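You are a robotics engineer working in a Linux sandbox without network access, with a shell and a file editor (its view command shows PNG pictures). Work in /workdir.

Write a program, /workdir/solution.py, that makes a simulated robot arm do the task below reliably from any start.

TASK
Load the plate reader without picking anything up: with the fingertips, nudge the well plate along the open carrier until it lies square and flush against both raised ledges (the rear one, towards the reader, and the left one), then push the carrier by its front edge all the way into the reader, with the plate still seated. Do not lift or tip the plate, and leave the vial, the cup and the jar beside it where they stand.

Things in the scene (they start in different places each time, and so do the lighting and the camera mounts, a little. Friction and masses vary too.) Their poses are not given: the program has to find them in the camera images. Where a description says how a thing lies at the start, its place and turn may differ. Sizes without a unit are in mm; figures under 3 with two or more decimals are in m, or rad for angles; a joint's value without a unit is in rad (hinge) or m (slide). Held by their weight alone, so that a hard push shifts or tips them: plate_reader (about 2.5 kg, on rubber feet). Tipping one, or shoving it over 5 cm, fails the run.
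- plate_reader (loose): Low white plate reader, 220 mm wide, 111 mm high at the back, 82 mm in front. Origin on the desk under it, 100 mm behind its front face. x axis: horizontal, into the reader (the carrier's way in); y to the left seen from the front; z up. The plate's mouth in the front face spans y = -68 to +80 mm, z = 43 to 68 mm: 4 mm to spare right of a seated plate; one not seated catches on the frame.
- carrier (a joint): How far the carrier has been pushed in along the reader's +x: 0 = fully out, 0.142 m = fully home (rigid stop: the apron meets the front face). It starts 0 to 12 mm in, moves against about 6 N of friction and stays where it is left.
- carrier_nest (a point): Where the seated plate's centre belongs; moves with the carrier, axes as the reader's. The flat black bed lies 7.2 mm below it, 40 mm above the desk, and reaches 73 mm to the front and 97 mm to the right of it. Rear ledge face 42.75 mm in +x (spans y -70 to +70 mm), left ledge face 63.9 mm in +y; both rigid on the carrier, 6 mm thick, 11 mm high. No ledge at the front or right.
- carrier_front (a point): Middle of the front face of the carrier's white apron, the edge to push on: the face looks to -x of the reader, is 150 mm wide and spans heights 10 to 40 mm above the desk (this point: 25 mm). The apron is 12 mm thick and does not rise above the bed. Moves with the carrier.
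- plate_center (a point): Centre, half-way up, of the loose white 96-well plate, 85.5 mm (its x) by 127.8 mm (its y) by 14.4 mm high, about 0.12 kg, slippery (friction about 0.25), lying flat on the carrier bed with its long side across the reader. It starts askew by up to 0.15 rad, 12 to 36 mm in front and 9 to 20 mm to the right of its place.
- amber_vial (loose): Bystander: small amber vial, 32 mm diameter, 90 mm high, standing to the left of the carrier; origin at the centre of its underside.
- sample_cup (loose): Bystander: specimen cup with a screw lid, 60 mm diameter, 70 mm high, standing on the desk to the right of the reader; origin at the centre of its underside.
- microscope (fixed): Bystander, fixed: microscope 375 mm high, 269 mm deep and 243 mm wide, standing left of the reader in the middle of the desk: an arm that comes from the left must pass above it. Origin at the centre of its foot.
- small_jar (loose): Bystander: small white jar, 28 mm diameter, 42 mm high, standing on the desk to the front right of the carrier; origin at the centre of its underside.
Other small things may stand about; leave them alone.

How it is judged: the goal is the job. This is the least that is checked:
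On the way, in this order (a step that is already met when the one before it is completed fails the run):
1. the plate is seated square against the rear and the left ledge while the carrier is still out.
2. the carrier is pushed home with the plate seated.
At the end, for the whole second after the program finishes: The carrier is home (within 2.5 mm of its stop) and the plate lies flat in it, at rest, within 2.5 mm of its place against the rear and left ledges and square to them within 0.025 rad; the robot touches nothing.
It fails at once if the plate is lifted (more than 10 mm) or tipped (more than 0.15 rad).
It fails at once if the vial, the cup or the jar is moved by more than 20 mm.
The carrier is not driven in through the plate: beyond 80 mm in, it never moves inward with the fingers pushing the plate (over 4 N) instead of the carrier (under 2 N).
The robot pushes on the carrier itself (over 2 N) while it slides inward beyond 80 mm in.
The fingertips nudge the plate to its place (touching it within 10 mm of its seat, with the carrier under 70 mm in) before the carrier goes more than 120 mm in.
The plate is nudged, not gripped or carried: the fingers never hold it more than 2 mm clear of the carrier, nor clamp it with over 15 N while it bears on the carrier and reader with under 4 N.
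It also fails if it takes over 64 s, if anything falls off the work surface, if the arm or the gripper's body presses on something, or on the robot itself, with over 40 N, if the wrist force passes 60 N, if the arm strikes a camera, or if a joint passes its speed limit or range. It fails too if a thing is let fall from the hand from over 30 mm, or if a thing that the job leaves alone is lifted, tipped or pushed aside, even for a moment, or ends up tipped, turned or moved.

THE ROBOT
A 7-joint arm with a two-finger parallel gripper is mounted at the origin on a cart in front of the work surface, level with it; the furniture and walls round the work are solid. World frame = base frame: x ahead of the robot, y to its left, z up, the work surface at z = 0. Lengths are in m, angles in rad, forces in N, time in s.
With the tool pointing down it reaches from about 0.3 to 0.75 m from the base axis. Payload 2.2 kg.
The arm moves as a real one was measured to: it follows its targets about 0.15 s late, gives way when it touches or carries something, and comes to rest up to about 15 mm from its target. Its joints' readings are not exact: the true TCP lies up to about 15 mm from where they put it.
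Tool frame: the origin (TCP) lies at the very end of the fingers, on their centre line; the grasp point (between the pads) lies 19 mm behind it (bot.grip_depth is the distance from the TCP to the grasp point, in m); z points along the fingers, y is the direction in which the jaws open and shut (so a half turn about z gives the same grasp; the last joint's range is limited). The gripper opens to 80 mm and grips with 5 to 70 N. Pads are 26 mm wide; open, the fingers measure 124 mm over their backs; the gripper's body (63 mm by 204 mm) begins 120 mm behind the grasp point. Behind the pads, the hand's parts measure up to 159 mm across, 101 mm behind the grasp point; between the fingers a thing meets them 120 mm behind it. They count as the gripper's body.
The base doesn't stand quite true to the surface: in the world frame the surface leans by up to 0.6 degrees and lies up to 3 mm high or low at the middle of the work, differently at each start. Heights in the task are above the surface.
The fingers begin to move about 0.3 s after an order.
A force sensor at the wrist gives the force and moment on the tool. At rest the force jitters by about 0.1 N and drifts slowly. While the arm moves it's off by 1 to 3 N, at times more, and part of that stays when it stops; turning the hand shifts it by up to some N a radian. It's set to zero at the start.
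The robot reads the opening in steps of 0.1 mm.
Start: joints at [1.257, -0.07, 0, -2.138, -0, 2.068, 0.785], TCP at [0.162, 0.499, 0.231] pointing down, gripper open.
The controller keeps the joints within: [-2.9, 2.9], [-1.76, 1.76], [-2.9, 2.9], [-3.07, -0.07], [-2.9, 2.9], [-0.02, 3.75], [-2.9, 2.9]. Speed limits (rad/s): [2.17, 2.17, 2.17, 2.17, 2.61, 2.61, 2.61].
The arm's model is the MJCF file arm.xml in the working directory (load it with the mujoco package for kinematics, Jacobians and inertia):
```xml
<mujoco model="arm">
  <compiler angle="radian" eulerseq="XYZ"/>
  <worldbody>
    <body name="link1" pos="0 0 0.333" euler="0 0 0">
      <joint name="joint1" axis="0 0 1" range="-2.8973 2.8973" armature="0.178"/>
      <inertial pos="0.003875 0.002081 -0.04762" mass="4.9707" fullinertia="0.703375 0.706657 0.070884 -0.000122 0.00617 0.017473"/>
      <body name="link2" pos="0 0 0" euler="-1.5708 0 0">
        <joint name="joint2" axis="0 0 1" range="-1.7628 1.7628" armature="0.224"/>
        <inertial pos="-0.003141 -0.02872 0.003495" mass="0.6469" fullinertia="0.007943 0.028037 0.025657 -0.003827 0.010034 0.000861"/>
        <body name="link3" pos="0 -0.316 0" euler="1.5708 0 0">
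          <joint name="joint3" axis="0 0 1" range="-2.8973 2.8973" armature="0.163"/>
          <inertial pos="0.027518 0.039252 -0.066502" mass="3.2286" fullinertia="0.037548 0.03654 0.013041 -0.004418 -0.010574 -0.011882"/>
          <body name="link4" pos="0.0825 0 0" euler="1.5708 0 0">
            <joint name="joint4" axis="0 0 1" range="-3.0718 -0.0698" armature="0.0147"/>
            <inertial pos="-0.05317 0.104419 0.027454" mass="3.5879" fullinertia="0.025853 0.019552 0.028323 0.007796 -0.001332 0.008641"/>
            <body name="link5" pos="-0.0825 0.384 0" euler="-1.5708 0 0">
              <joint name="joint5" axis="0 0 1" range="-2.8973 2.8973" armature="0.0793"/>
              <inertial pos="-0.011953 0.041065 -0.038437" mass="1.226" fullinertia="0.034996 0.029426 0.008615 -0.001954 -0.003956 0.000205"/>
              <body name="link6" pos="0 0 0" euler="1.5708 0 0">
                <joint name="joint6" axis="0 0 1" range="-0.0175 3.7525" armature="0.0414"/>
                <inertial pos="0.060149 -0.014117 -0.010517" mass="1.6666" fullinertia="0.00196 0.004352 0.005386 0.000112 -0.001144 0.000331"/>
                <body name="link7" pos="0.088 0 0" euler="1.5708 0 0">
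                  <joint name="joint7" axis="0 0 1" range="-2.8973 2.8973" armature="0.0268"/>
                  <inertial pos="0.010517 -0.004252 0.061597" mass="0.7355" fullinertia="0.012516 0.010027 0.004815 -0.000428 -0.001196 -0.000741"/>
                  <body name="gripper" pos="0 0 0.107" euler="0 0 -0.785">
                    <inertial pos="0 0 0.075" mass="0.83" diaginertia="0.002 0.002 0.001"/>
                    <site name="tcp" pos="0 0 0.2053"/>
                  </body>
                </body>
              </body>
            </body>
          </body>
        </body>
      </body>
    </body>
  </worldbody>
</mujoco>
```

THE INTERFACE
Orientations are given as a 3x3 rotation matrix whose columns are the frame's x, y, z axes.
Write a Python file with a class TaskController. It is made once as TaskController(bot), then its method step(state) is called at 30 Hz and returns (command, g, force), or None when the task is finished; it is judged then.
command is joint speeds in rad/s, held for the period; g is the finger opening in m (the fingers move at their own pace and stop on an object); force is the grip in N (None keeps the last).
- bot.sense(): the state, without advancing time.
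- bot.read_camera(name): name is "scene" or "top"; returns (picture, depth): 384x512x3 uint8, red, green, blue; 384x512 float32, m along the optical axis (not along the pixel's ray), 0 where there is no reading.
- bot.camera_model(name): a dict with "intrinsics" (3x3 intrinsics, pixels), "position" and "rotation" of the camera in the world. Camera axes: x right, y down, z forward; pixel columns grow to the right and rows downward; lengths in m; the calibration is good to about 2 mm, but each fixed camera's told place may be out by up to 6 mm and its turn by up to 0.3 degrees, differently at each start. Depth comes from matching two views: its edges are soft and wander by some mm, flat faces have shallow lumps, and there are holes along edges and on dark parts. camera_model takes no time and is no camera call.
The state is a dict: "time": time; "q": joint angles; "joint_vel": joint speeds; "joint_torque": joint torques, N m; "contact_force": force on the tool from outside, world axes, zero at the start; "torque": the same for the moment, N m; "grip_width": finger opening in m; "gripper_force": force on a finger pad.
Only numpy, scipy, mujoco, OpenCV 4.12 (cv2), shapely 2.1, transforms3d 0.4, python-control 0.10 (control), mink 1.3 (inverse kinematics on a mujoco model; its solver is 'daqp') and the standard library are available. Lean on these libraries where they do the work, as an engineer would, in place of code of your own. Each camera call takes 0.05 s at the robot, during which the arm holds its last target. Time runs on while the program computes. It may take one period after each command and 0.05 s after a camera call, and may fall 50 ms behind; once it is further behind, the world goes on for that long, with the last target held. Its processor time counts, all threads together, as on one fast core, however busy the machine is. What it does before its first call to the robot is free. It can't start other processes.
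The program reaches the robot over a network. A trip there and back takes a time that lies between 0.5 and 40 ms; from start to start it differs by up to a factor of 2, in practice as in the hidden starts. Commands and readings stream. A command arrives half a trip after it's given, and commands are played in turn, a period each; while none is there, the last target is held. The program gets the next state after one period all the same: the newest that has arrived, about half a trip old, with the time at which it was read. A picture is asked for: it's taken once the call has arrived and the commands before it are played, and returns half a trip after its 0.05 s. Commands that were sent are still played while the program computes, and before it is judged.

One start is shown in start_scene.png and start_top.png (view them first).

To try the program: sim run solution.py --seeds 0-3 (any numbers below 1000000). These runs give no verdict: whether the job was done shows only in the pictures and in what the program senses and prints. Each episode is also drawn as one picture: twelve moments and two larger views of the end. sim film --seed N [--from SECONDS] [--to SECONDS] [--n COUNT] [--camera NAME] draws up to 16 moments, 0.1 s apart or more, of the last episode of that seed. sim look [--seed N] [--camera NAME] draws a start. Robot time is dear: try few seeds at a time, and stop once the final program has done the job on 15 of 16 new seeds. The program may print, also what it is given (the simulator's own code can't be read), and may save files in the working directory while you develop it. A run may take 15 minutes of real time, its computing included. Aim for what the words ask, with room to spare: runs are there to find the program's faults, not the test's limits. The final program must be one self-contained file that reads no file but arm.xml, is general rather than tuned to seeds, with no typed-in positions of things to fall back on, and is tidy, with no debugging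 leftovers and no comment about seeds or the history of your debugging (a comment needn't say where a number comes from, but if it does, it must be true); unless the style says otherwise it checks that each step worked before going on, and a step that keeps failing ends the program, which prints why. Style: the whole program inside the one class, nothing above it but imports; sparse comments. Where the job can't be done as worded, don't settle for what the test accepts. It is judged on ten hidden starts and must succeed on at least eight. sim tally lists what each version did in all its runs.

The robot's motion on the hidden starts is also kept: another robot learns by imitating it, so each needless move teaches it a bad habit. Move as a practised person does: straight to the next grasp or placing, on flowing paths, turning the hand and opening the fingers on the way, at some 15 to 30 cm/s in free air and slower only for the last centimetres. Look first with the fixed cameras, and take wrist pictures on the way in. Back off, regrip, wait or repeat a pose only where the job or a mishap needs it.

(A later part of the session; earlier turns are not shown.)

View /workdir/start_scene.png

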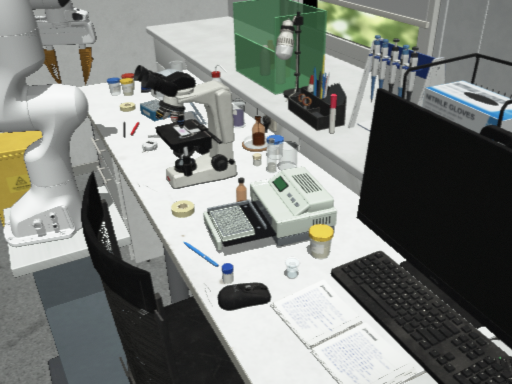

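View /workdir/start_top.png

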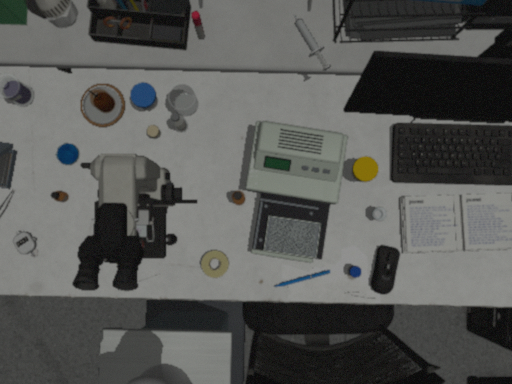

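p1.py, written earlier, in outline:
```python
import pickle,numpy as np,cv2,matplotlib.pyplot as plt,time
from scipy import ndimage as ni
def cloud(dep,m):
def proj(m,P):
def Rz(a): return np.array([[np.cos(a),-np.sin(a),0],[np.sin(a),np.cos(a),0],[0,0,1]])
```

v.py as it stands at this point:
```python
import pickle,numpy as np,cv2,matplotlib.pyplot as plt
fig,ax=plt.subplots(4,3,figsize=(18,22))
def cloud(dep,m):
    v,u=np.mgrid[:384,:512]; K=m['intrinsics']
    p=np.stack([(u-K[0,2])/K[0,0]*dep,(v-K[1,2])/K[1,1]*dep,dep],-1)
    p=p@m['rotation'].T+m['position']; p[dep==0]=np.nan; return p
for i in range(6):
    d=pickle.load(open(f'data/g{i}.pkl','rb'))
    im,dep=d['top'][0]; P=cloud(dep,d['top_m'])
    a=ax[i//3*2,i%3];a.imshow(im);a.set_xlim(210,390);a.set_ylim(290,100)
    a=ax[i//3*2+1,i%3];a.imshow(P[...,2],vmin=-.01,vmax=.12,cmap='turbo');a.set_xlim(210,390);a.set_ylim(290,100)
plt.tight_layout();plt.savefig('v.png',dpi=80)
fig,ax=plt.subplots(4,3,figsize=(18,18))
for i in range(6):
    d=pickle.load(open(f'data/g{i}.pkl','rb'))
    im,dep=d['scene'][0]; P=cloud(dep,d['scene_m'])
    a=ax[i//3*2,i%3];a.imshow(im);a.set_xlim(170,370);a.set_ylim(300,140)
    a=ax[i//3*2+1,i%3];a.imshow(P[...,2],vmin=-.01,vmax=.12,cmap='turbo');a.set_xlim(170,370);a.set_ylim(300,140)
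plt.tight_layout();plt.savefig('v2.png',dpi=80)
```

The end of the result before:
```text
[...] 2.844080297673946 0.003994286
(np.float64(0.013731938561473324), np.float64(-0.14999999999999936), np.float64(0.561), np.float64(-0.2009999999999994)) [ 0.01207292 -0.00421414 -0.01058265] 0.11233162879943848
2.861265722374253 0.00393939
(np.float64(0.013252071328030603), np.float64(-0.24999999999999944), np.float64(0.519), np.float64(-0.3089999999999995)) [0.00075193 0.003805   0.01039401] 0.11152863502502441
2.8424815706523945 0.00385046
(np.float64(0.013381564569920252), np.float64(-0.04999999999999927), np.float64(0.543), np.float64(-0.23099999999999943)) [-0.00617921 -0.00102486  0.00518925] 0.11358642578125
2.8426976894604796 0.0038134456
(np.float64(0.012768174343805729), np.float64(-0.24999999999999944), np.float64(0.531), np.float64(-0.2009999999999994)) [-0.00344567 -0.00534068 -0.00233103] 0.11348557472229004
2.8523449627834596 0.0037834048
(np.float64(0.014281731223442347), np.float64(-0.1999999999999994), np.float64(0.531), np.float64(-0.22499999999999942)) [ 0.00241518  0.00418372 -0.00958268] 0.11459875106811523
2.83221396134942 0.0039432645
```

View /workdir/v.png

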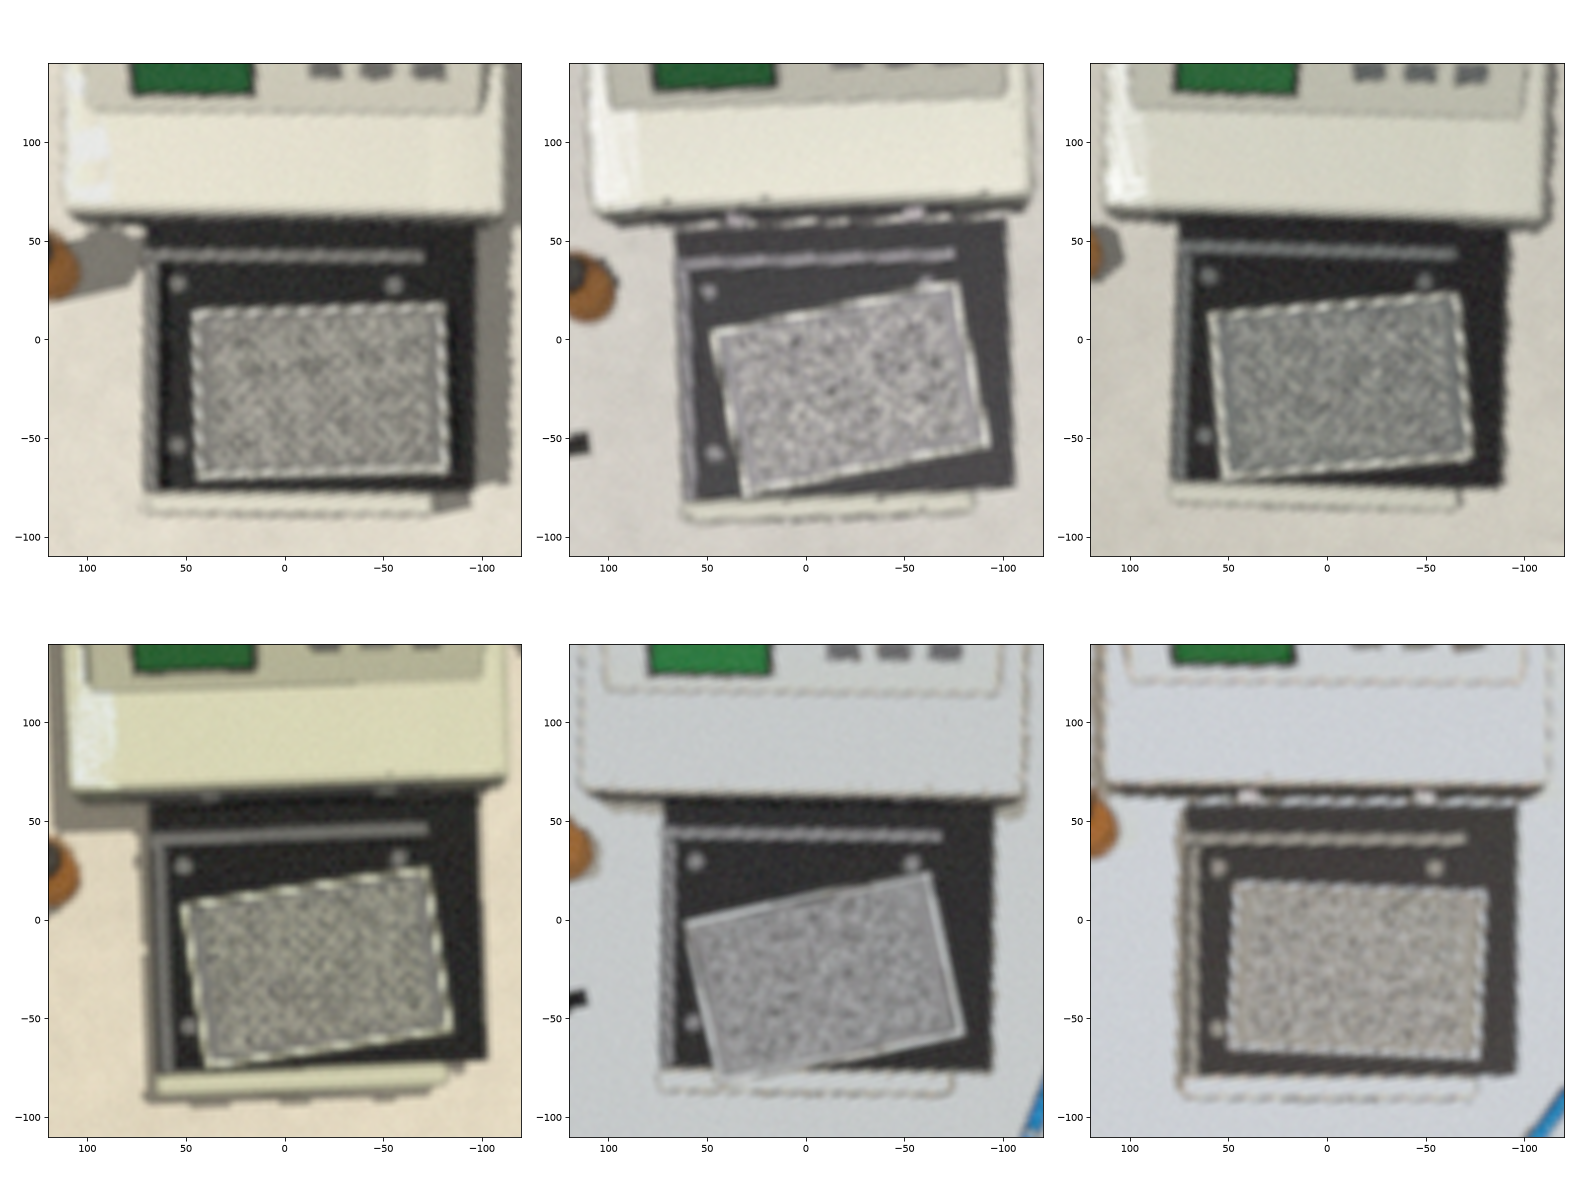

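```bash
cd /workdir; cat > v3.py <<'E'
from p1 import *
fig,ax=plt.subplots(2,2,figsize=(22,16))
for a,i in zip(ax,(0,2)):
  d=pickle.load(open(f'data/g{i}.pkl','rb'))
  for b,n in zip(a,('top','scene')):
    P=cloud(d[n][0][1],d[n+'_m']);P=P[P[:,2].argsort()];P=P[P[:,2]>-.05]
    s=b.scatter(P[:,1],P[:,0],c=P[:,2],s=3,vmin=0,vmax=.5,cmap='turbo');b.set_xlim(.8,-.8);b.set_ylim(-.3,1);b.grid();plt.colorbar(s)
plt.tight_layout();plt.savefig('v.png',dpi=75)
E
python v3.py; sim look --seed 0 --camera foo
```

View /workdir/v.png

```text
refused: cameras: scene, top
```

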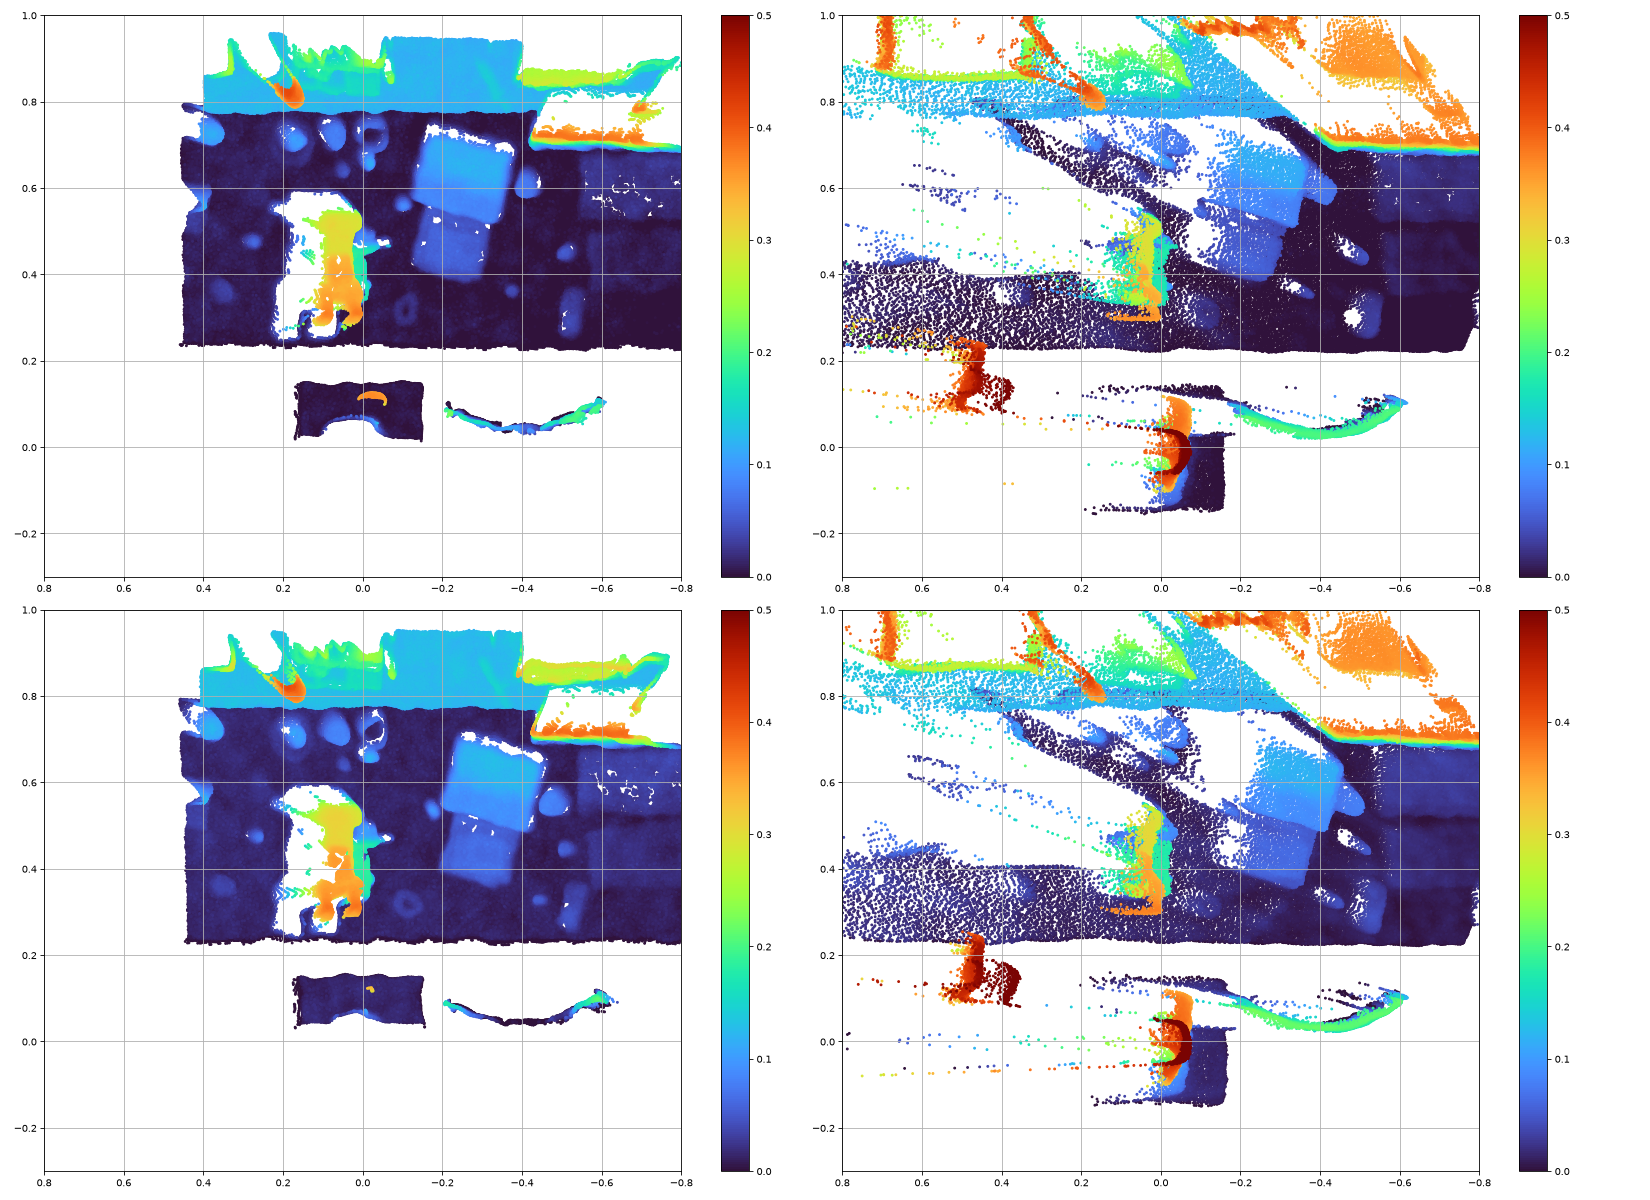

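```bash
cd /workdir; cat > core.py <<'E'
import cv2
import mink
import mujoco
import numpy as np
from scipy import interpolate, ndimage, optimize
from scipy.spatial.transform import Rotation, Slerp


class TaskController:
    DT = 1 / 30
    BED, LEDGE_TOP, PLATE_TOP = 0.040, 0.051, 0.0544
    HALF = np.array([0.04275, 0.0639])

    def __init__(self, bot):
        self.bot = bot
        self.model = mujoco.MjModel.from_xml_path("arm.xml")
        self.config = mink.Configuration(self.model)
        self.probe = mink.Configuration(self.model)
        self.reach = mink.FrameTask("tcp", "site", 1.0, 0.4)
        self.posture = mink.PostureTask(self.model, [0, 0, 0.03, 0, 0, 0, 0])
        self.posture.set_target(np.zeros(7))
        self.limits = [mink.ConfigurationLimit(self.model)]
        self.cameras = {n: bot.camera_model(n) for n in ("top", "scene")}
        self.grip = 0.08
        self.script = self.run()

    def step(self, state):
        self.state = state
        speeds = next(self.script, None)
        return None if speeds is None else (speeds, self.grip, 20.0)

    @staticmethod
    def turn(yaw):
        return Rotation.from_euler("z", yaw).as_matrix()

    def project(self, name, points):
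        cam = self.cameras[name]
        p = (points - cam["position"]) @ cam["rotation"] @ cam["intrinsics"].T
        return p[..., :2] / p[..., 2:]

    def cloud(self, name, depth):
        cam = self.cameras[name]
        v, u = np.nonzero(depth)
        rays = np.c_[u, v, np.ones(len(u))] @ np.linalg.inv(cam["intrinsics"]).T
        return (rays * depth[v, u, None]) @ cam["rotation"].T + cam["position"]

    def find_reader(self, P):
        Q=P[::7]; Q=Q[abs(Q[:,2])<.025]; A=np.c_[Q[:,:2],np.ones(len(Q))]
        k=np.ones(len(Q),bool)
        for t in (.01,.006,.004,.004):
            c=np.linalg.lstsq(A[k],Q[k,2],rcond=None)[0]; k=abs(A@c-Q[:,2])<t
        h=np.clip(P[:,2]-P[:,:2]@c[:2]-c[2],0,.15)
        s=.006; bins=[np.arange(0,1.,s),np.arange(-.9,.9,s)]
        n=np.histogram2d(*P[:,:2].T,bins)[0]; H=(np.histogram2d(*P[:,:2].T,bins,weights=h)[0]/np.maximum(n,1)).astype('f4')
        g=np.stack(np.mgrid[-36:37,-36:37],-1)*s; best=(9e9,)
        for a in np.arange(-.9,.9,.05):
            x,y=np.moveaxis(g@self.turn(a)[:2,:2],-1,0)
            T=np.where((x>0)&(abs(y)<.11),np.interp(x,[.04,.1],[.082,.111]),0)+.047*((x<=0)&(x>-.148)&(y>-.097)&(y<.072))
            M=(x>-.175)&(x<.15)&(abs(y)<.125)
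            r=cv2.matchTemplate(H,T.astype('f4'),cv2.TM_SQDIFF,mask=M.astype('f4'))
            i=np.unravel_index(r.argmin(),r.shape); best=min(best,(np.sqrt(r[i]/M.sum()),a,bins[0][i[0]+36]+s/2,bins[1][i[1]+36]+s/2))
        return best

    def tcp(self, q):
        self.probe.update(q)
        T = self.probe.get_transform_frame_to_world("tcp", "site")
        return T.translation(), T.rotation().as_matrix()

    def command(self, p, R):
        before = self.config.q
        self.reach.set_target(mink.SE3.from_rotation_and_translation(mink.SO3.from_matrix(R), p))
        for _ in range(2):
            v = mink.solve_ik(self.config, [self.reach, self.posture], self.DT, "daqp", 1e-5, limits=self.limits)
            self.config.integrate_inplace(v, self.DT)
        self.p, self.R = p, R
        self.log.append((self.state, self.config.q, p, R))
        return (self.config.q - before) / self.DT

    def move(self, pts, R, speed):
        pts=np.array([self.p]+list(pts)); s=np.r_[0,np.cumsum(np.linalg.norm(np.diff(pts,axis=0),axis=1)+1e-6)]
        c=interpolate.CubicSpline(s/s[-1],pts,bc_type='natural'); sl=Slerp([0,1],Rotation.from_matrix([self.R,R]))
        ang=Rotation.from_matrix(R@self.R.T).magnitude()
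        n=int(max(s[-1]/speed*1.5,ang*1.5,.5)/self.DT)
        for u in np.arange(1,n+1)/n:
            u=u*u*(3-2*u); yield self.command(c(u),sl(u).as_matrix())
    def hold(self,t):
        for _ in range(int(t*30)): yield self.command(self.p,self.R)
    def snap(self):
        yield from self.hold(.6)
        self.shots.append(dict(top=self.bot.read_camera('top'),scene=self.bot.read_camera('scene'),s=self.state))
    def run(self):
        import pickle,os
        self.log=[];self.shots=[]
        self.config.update(self.state['q']); self.p,self.R=self.tcp(self.state['q'])
        yield from self.snap()
        _,a,x,y=self.find_reader(self.cloud('top',self.shots[0]['top'][1]))
        F=self.turn(a); o=np.array([x,y,0])+F@[-.063,0,0]
        H=lambda tilt,yaw=0: F@self.turn(yaw)@Rotation.from_euler('y',-tilt).as_matrix()@np.diag([1,-1,-1.])
        W=lambda *p:o+F@p
        yield from self.move([[.27,.36,.41],[.40,.15,.45],[.42,-.08,.42],W(-.09,0,.25),W(-.09,0,.11)],H(0),.3)
        yield from self.snap()
        yield from self.move([W(-.09,0,.09)],H(.35),.1); yield from self.snap()
        yield from self.move([W(-.09,0,.09)],H(.55),.1); yield from self.snap()
        self.grip=0
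        yield from self.move([W(-.09,0,.09)],H(.35),.1); yield from self.hold(.7); yield from self.snap()
        yield from self.move([W(-.03,0,.09)],H(.35),.03); yield from self.snap()
        yield from self.move([W(-.03,-.06,.09)],H(.35),.03); yield from self.snap()
        self.grip=.08
        yield from self.move([W(-.06,-.07,.09)],H(.35,.9),.1);yield from self.hold(.5); yield from self.snap()
        pickle.dump(dict(log=self.log,shots=self.shots,cams=self.cameras,o=o,a=a),open(f'data/e{y:.3f}.pkl','wb'))
E
sim run core.py --seeds 0; ls data pics
```

```text
seed 0: ran (22.8 s, 0.1 s of it while the program computed)
  peaks (forces smoothed over 0.04 s; joint_speed as a share of its limit): {'wrist_N': 2.06, 'joint_speed': 0.93}
seed 0 drawn, picture: /workdir/pics/film_7_0.png
1 run
data:
e-0.309.pkl
g0.pkl
g1.pkl
g2.pkl
g3.pkl
g4.pkl
g5.pkl

pics:
film_7_0.png
```

```bash
cd /workdir; cat > v4.py <<'E'
from p1 import *
from core import TaskController as T
d=pickle.load(open('data/e-0.309.pkl','rb'))
class B: camera_model=lambda s,n:d['cams'][n]
t=T(B())
fig,ax=plt.subplots(4,4,figsize=(22,22))
for i,s in enumerate(d['shots']):
  p,R=t.tcp(s['s']['q']); w=s['s']['grip_width']/2
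  for j,n in enumerate(('top','scene')):
    a=ax.flat[2*i+j];a.imshow(s[n][0]);uv=t.project(n,np.array([p,p+R[:,1]*w,p-R[:,1]*w,p-R[:,2]*.1]));a.plot(*uv.T,'c+')
    a.set_xlim(uv[0,0]-50,uv[0,0]+50);a.set_ylim(uv[0,1]+40,uv[0,1]-60)
plt.tight_layout();plt.savefig('v.png',dpi=75)
L=d['log'];tt=np.array([l[0]['time'] for l in L]);P=np.array([t.tcp(l[0]['q'])[0] for l in L]);C=np.array([l[2] for l in L]);F=np.array([l[0]['contact_force'] for l in L])
fig,ax=plt.subplots(5,1,figsize=(20,18))
ax[0].plot(tt,C);ax[0].plot(tt,P,'--');ax[1].plot(tt[5:],(P[5:]-C[:-5])*1e3);ax[2].plot(tt,F);ax[3].plot(tt[5:],np.array([l[0]['q'] for l in L])[5:]-np.array([l[1] for l in L])[:-5]);ax[4].plot(tt,[l[0]['joint_vel'] for l in L]);ax[3].legend(range(1,8))
[a.grid() for a in ax];plt.tight_layout();plt.savefig('v2.png',dpi=75)
E
python v4.py
```

View /workdir/v.png

View /workdir/v2.png

View /workdir/pics/film_7_0.png

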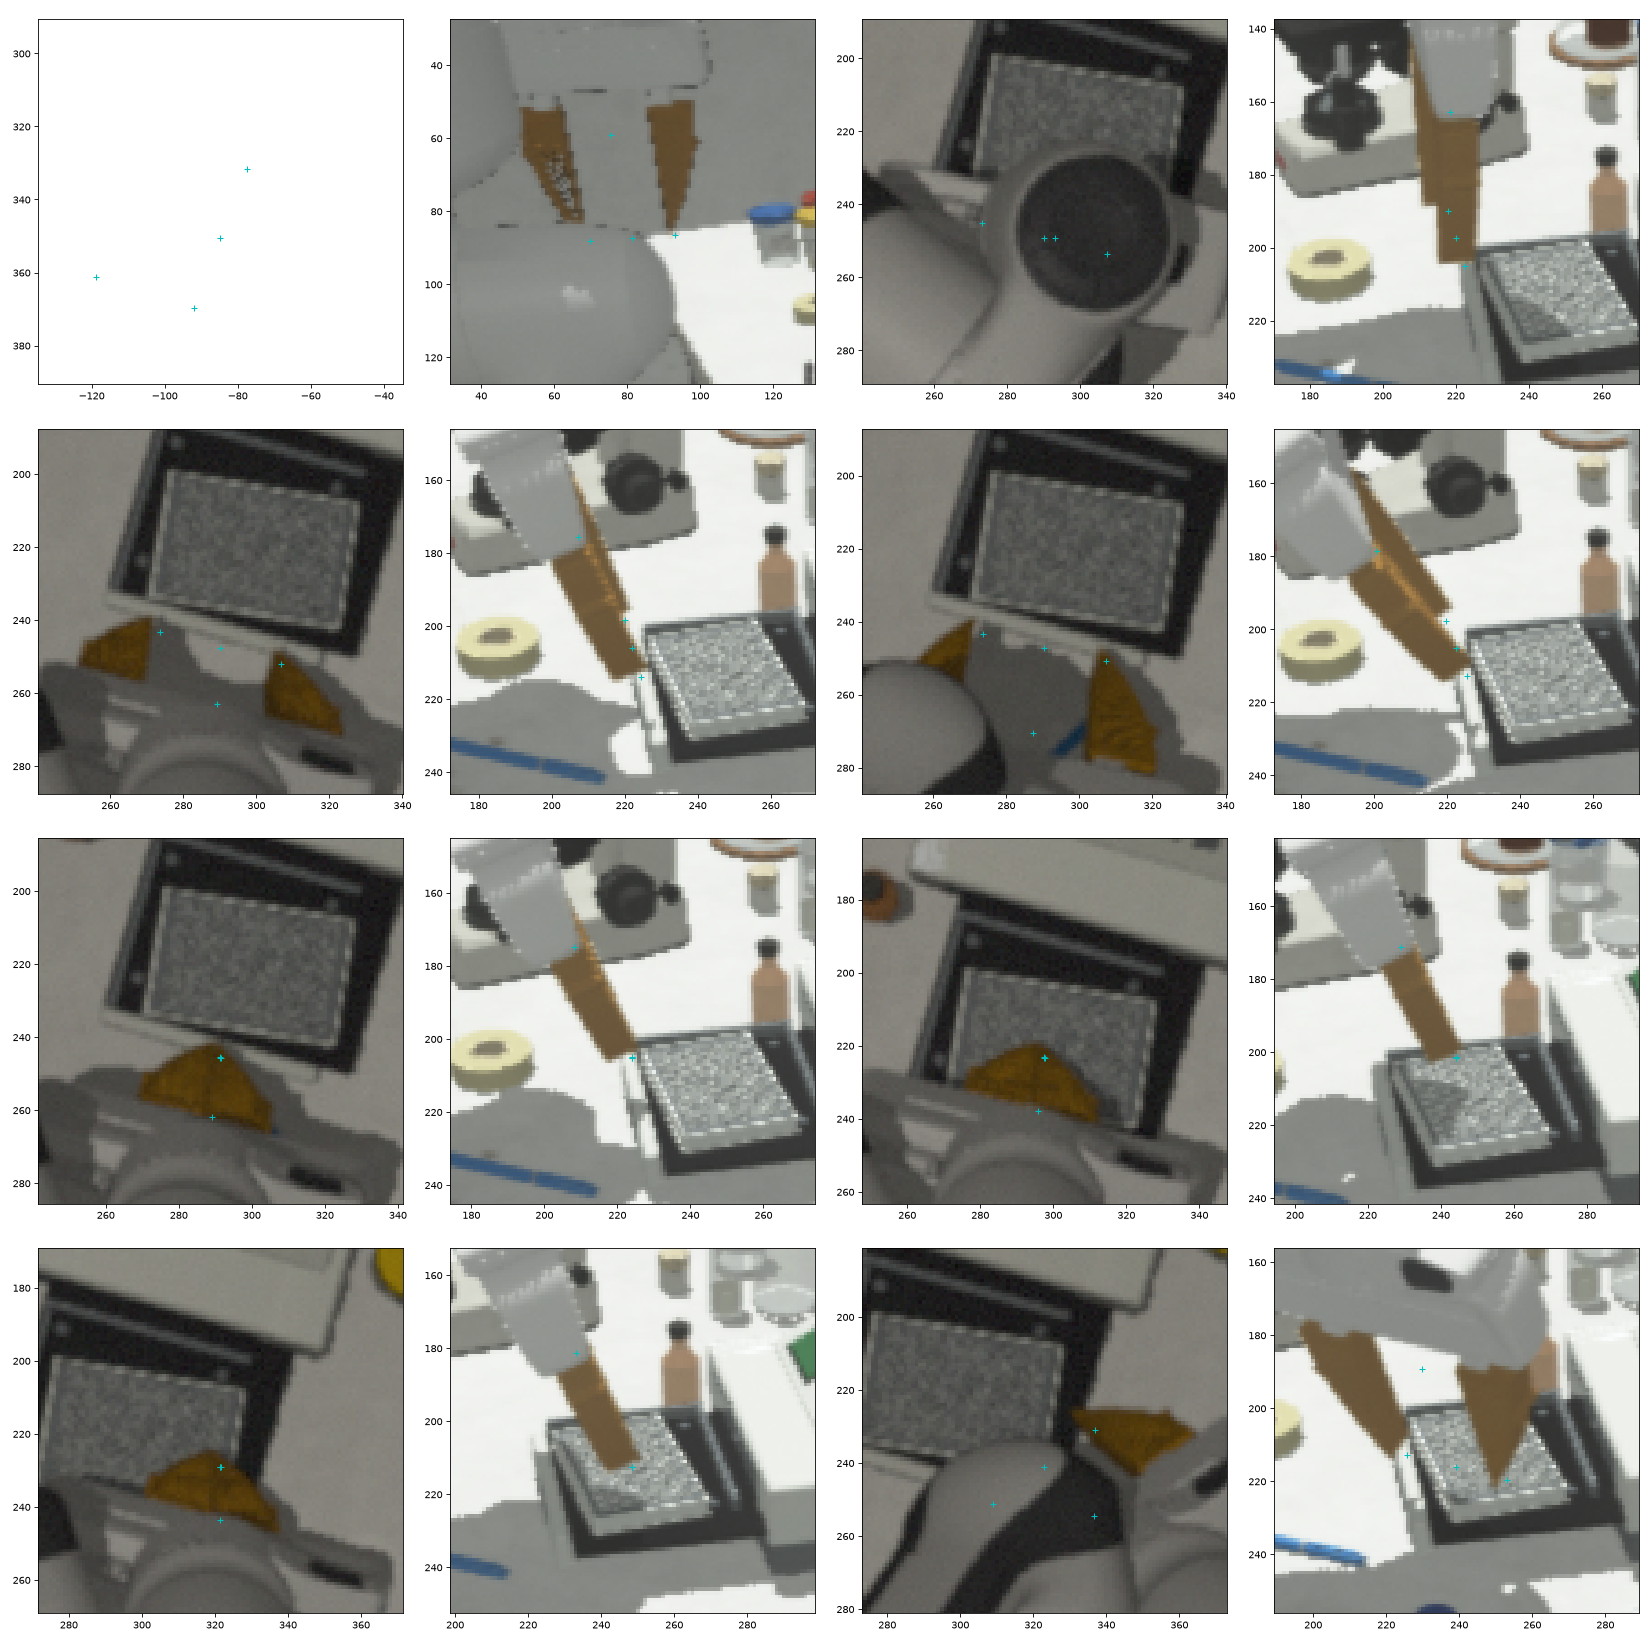

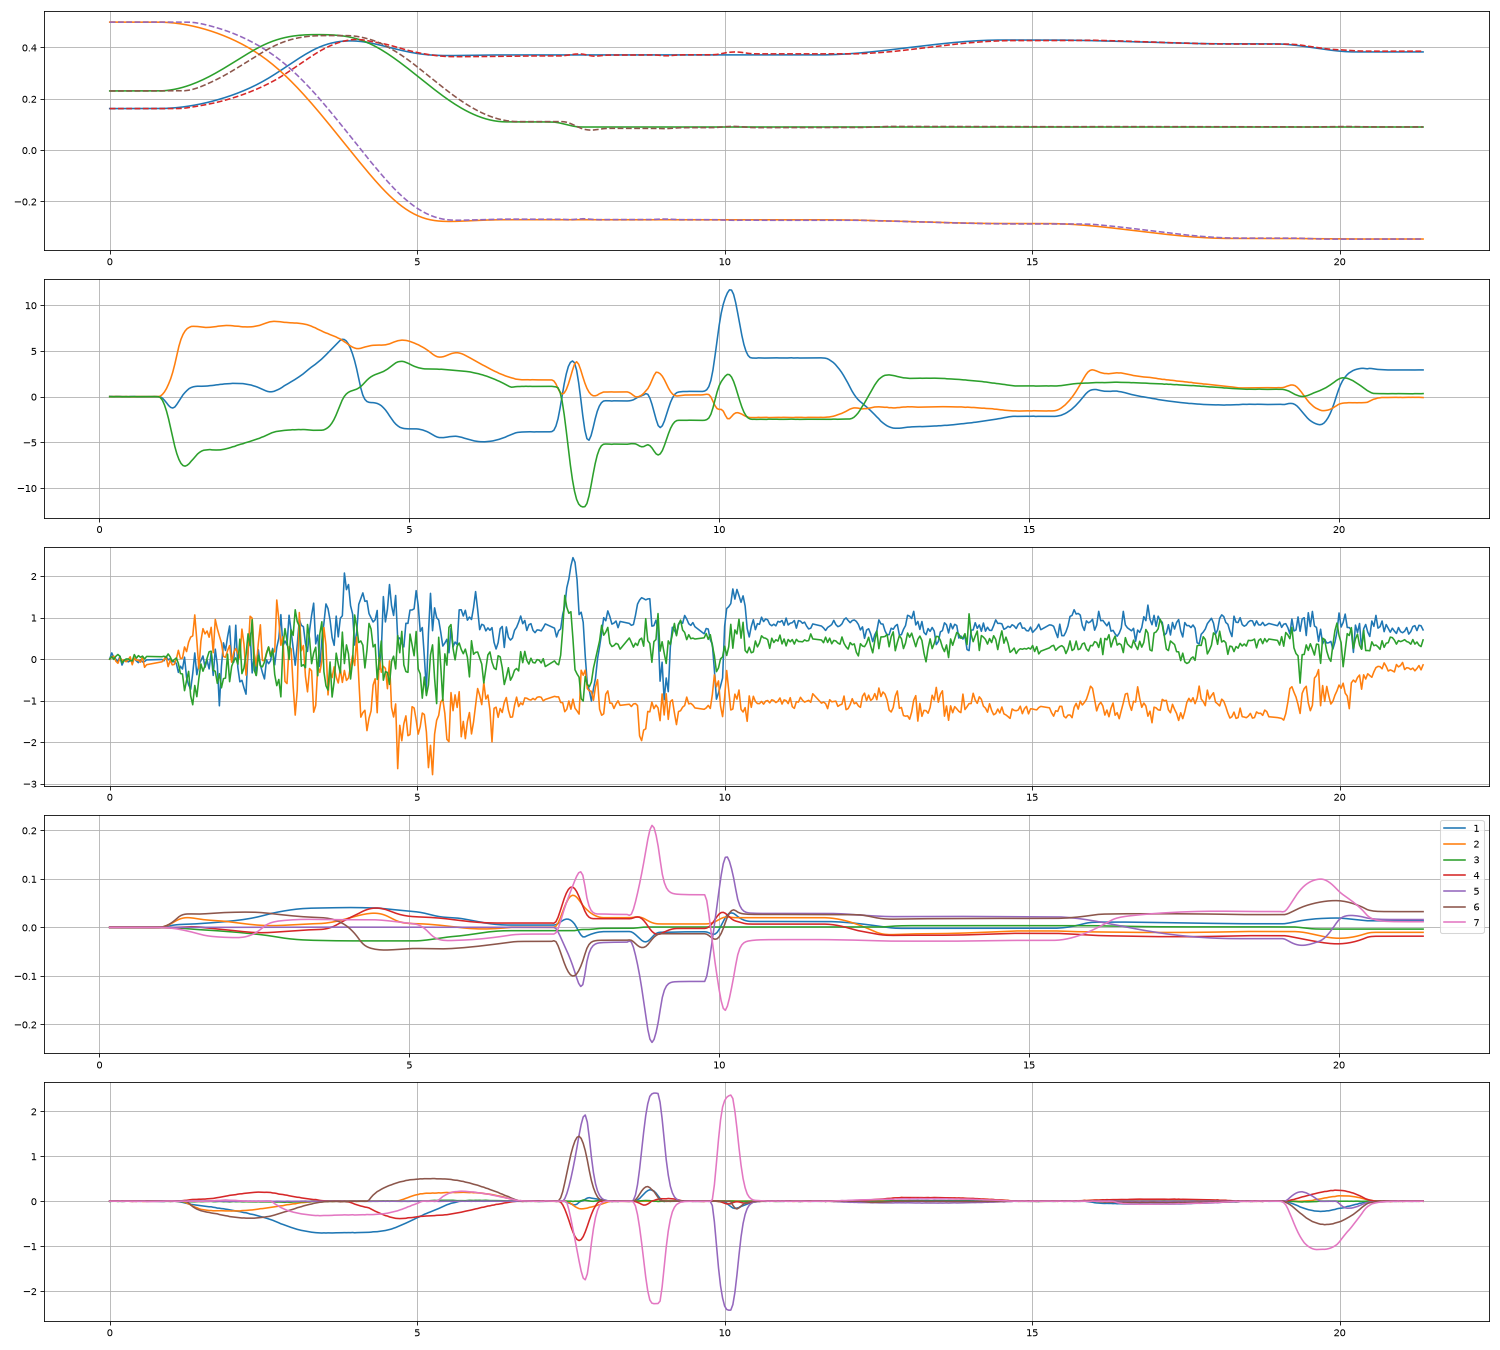

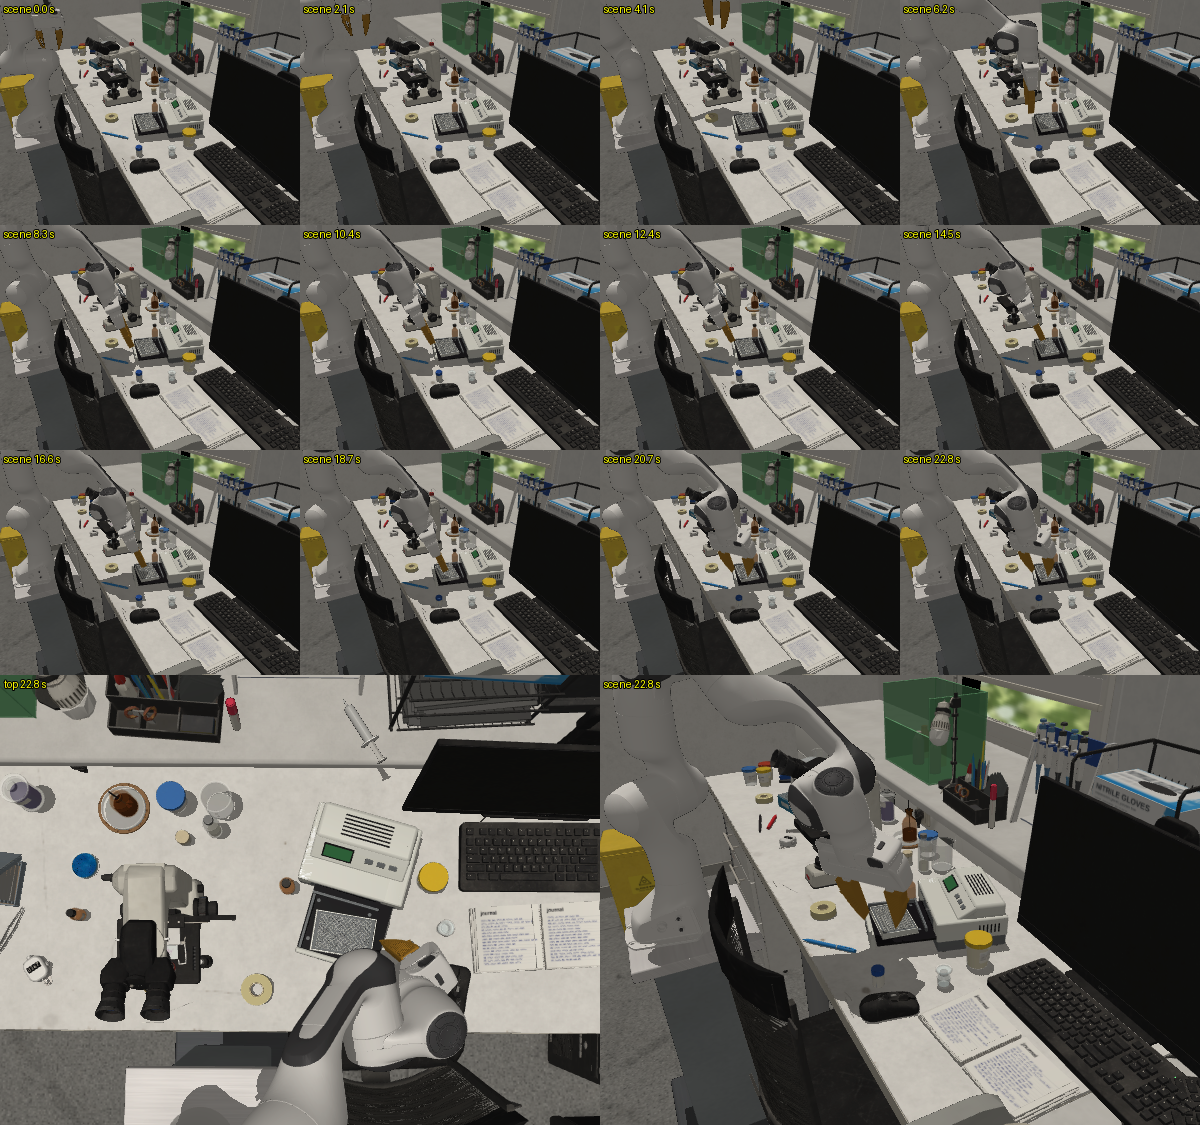

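```bash
cd /workdir; cat > k.py <<'E'
from p1 import *
from core import TaskController as T
from scipy.spatial import cKDTree
from scipy.spatial.transform import Rotation
import mujoco
d=pickle.load(open('data/e-0.309.pkl','rb'))
class B: camera_model=lambda s,n:d['cams'][n]
t=T(B())
M=[]
for i in range(6):
    g=pickle.load(open(f'data/g{i}.pkl','rb'));P=cloud(g['top'][0][1],g['top_m']);P=P[(P[:,0]>.22)&(P[:,0]<.62)&(abs(P[:,1])<.3)&(P[:,2]>.16)];M.append(P)
    Q=P[P[:,2]>.3];print(Q.min(0),Q.max(0))
M=np.vstack(M)[::5];M=np.vstack([M-[0,0,z] for z in np.arange(0,.1,.015)]);tree=cKDTree(M)
S=[('link5',(0,.08,0),.055),('link5',(0,.085,-.06),.04),('link5',(0,.07,-.13),.04),('link5',(0,0,-.22),.06),('link6',(0,0,0),.055),('link7',(0,0,0),.05),('link7',(0,0,-.04),.05),('link7',(.04,.04,.08),.035),('gripper',(0,.075,.035),.035),('gripper',(0,-.075,.035),.035),('link4',(0,0,0),.11)]
def clear(q):
    t.probe.update(q);D=t.probe.data
    return min((tree.query(D.body(b).xpos+D.body(b).xmat.reshape(3,3)@p)[0]-r,b) for b,p,r in S)
if __name__=='__main__':
  for s in d['shots'][1:3]:
    P=cloud(s['top'][1],d['cams']['top']);t.probe.update(s['s']['q']);b=t.probe.data.body('link5');L=(P-b.xpos)@b.xmat.reshape(3,3);L=L[np.linalg.norm(L,axis=1)<.16];print('link5 ymax',np.percentile(L[:,1],99.5))
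  t.log=[];t.state=None
  np.set_printoptions(precision=2,suppress=True)
  for nest,a in (((.49,-.18),-.05),((.49,-.18),-.28),((.44,-.18),-.28),((.45,-.3),-.05)):
    for tilt in (0,.22):
      for q3 in (0,.15,.3,.45):
        t.posture.set_target([0,0,q3,0,0,0,0]);t.config.update(np.array([-.4,0,0,-2.3,0,2.3,.785]));F=Rz(a);R=F@Rotation.from_euler('y',-tilt).as_matrix()@np.diag([1,-1,-1.]);out=[]
        for p in ((-.02,-.1,.09),(-.11,-.015,.045),(-.11,-.02,.028),(-.03,-.02,.028),(.045,-.02,.028)):
            for _ in range(30):t.command(np.r_[nest,0]+F@p,R)
            c=clear(t.config.q);out.append(f'{c[0]*1e3:.0f}{c[1][-1]}')
            if p[2]==.045:q=t.config.q
        print(nest,a,tilt,q3,out,q)
E
python k.py
```

```text
[0.28302109 0.0026286  0.30000299] [0.52796707 0.12356037 0.37830751]
[ 0.276136   -0.00232606  0.30010616] [0.44205395 0.12426576 0.36683007]
[ 0.28003947 -0.00116008  0.3000004 ] [0.53754002 0.12278951 0.38313942]
[0.27645523 0.00813701 0.30001382] [0.52027985 0.12707992 0.3765411 ]
[0.27923451 0.00632492 0.30000158] [0.44192578 0.13099608 0.37057093]
[0.28270136 0.00146361 0.30007526] [0.44394426 0.11854223 0.36479441]
link5 ymax 0.12872389383779068
link5 ymax 0.12999625410441726
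(0.49, -0.18) -0.05 0 0 ['1325', '275', '285', '475', '665'] [-0.46 -0.02 -0.   -2.65 -0.    2.63  0.37]
(0.49, -0.18) -0.05 0 0.15 ['1325', '275', '295', '475', '715'] [-0.61 -0.02  0.15 -2.65  0.01  2.63  0.37]
(0.49, -0.18) -0.05 0 0.3 ['1325', '275', '295', '475', '765'] [-0.76 -0.02  0.3  -2.65  0.01  2.63  0.36]
(0.49, -0.18) -0.05 0 0.45 ['1325', '265', '305', '485', '825'] [-0.91 -0.03  0.45 -2.65  0.02  2.63  0.36]
(0.49, -0.18) -0.05 0.22 0 ['1115', '105', '185', '235', '525'] [-0.45 -0.1  -0.   -2.83  0.39  2.92  0.01]
(0.49, -0.18) -0.05 0.22 0.15 ['1105', '115', '185', '235', '495'] [-0.59 -0.1   0.15 -2.82  0.44  2.91 -0.02]
(0.49, -0.18) -0.05 0.22 0.3 ['1105', '125', '195', '245', '495'] [-0.73 -0.1   0.3  -2.82  0.49  2.91 -0.05]
(0.49, -0.18) -0.05 0.22 0.45 ['1105', '135', '195', '265', '515'] [-0.87 -0.1   0.45 -2.82  0.53  2.9  -0.09]
(0.49, -0.18) -0.28 0 0 ['1185', '65', '75', '385', '745'] [-0.41 -0.05  0.   -2.68 -0.    2.63  0.66]
(0.49, -0.18) -0.28 0 0.15 ['1185', '65', '75', '385', '795'] [-0.55 -0.05  0.15 -2.68  0.02  2.63  0.65]
(0.49, -0.18) -0.28 0 0.3 ['1185', '65', '75', '395', '855'] [-0.7  -0.05  0.3  -2.68  0.03  2.63  0.64]
(0.49, -0.18) -0.28 0 0.45 ['1185', '55', '75', '405', '875'] [-0.85 -0.05  0.45 -2.68  0.05  2.63  0.62]
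(0.49, -0.18) -0.28 0.22 0 ['845', '-215', '-215', '45', '405'] [-0.39 -0.13  0.   -2.89  0.15  2.98  0.52]
(0.49, -0.18) -0.28 0.22 0.15 ['845', '-255', '-235', '65', '415'] [-0.52 -0.13  0.15 -2.88  0.24  2.97  0.46]
(0.49, -0.18) -0.28 0.22 0.3 ['845', '-285', '-245', '95', '445'] [-0.65 -0.13  0.3  -2.88  0.32  2.97  0.41]
(0.49, -0.18) -0.28 0.22 0.45 ['845', '-295', '-255', '135', '495'] [-0.78 -0.13  0.45 -2.88  0.4   2.96  0.35]
(0.44, -0.18) -0.28 0 0 ['1105', '-15', '25', '265', '645'] [-0.46 -0.17  0.   -2.82 -0.    2.66  0.6 ]
(0.44, -0.18) -0.28 0 0.15 ['1105', '-45', '05', '275', '655'] [-0.6  -0.17  0.15 -2.82  0.05  2.66  0.57]
(0.44, -0.18) -0.28 0 0.3 ['1105', '-65', '-15', '285', '675'] [-0.74 -0.18  0.3  -2.82  0.11  2.65  0.53]
(0.44, -0.18) -0.28 0 0.45 ['1105', '-75', '-25', '295', '675'] [-0.87 -0.18  0.45 -2.82  0.17  2.65  0.48]
(0.44, -0.18) -0.28 0.22 0 ['825', '25', '-75', '15', '265'] [-0.44 -0.25  0.   -3.02  0.22  2.98  0.41]
(0.44, -0.18) -0.28 0.22 0.15 ['835', '-95', '-145', '15', '275'] [-0.54 -0.25  0.15 -3.01  0.38  2.97  0.31]
(0.44, -0.18) -0.28 0.22 0.3 ['845', '-185', '-195', '15', '315'] [-0.65 -0.25  0.3  -3.    0.52  2.96  0.21]
(0.44, -0.18) -0.28 0.22 0.45 ['845', '-245', '-225', '15', '355'] [-0.77 -0.26  0.45 -2.99  0.64  2.94  0.12]
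(0.45, -0.3) -0.05 0 0 ['2184', '1345', '1365', '1445', '1595'] [-0.74  0.06  0.   -2.54 -0.    2.6   0.1 ]
(0.45, -0.3) -0.05 0 0.15 ['2225', '1345', '1375', '1455', '1625'] [-0.89  0.06  0.15 -2.54 -0.02  2.6   0.11]
(0.45, -0.3) -0.05 0 0.3 ['2255', '1355', '1385', '1485', '1635'] [-1.04  0.07  0.3  -2.54 -0.04  2.6   0.12]
(0.45, -0.3) -0.05 0 0.45 ['2285', '1355', '1395', '1515', '1665'] [-1.2   0.07  0.45 -2.54 -0.06  2.6   0.14]
(0.45, -0.3) -0.05 0.22 0 ['2205', '1375', '1455', '1445', '1505'] [-0.75  0.    0.   -2.68  0.46  2.82 -0.35]
(0.45, -0.3) -0.05 0.22 0.15 ['2215', '1375', '1445', '1425', '1485'] [-0.9   0.    0.15 -2.68  0.46  2.82 -0.35]
(0.45, -0.3) -0.05 0.22 0.3 ['2225', '1375', '1435', '1415', '1485'] [-1.06  0.    0.3  -2.68  0.46  2.82 -0.35]
(0.45, -0.3) -0.05 0.22 0.45 ['2245', '1375', '1425', '1405', '1495'] [-1.21  0.    0.45 -2.68  0.46  2.82 -0.35]
```

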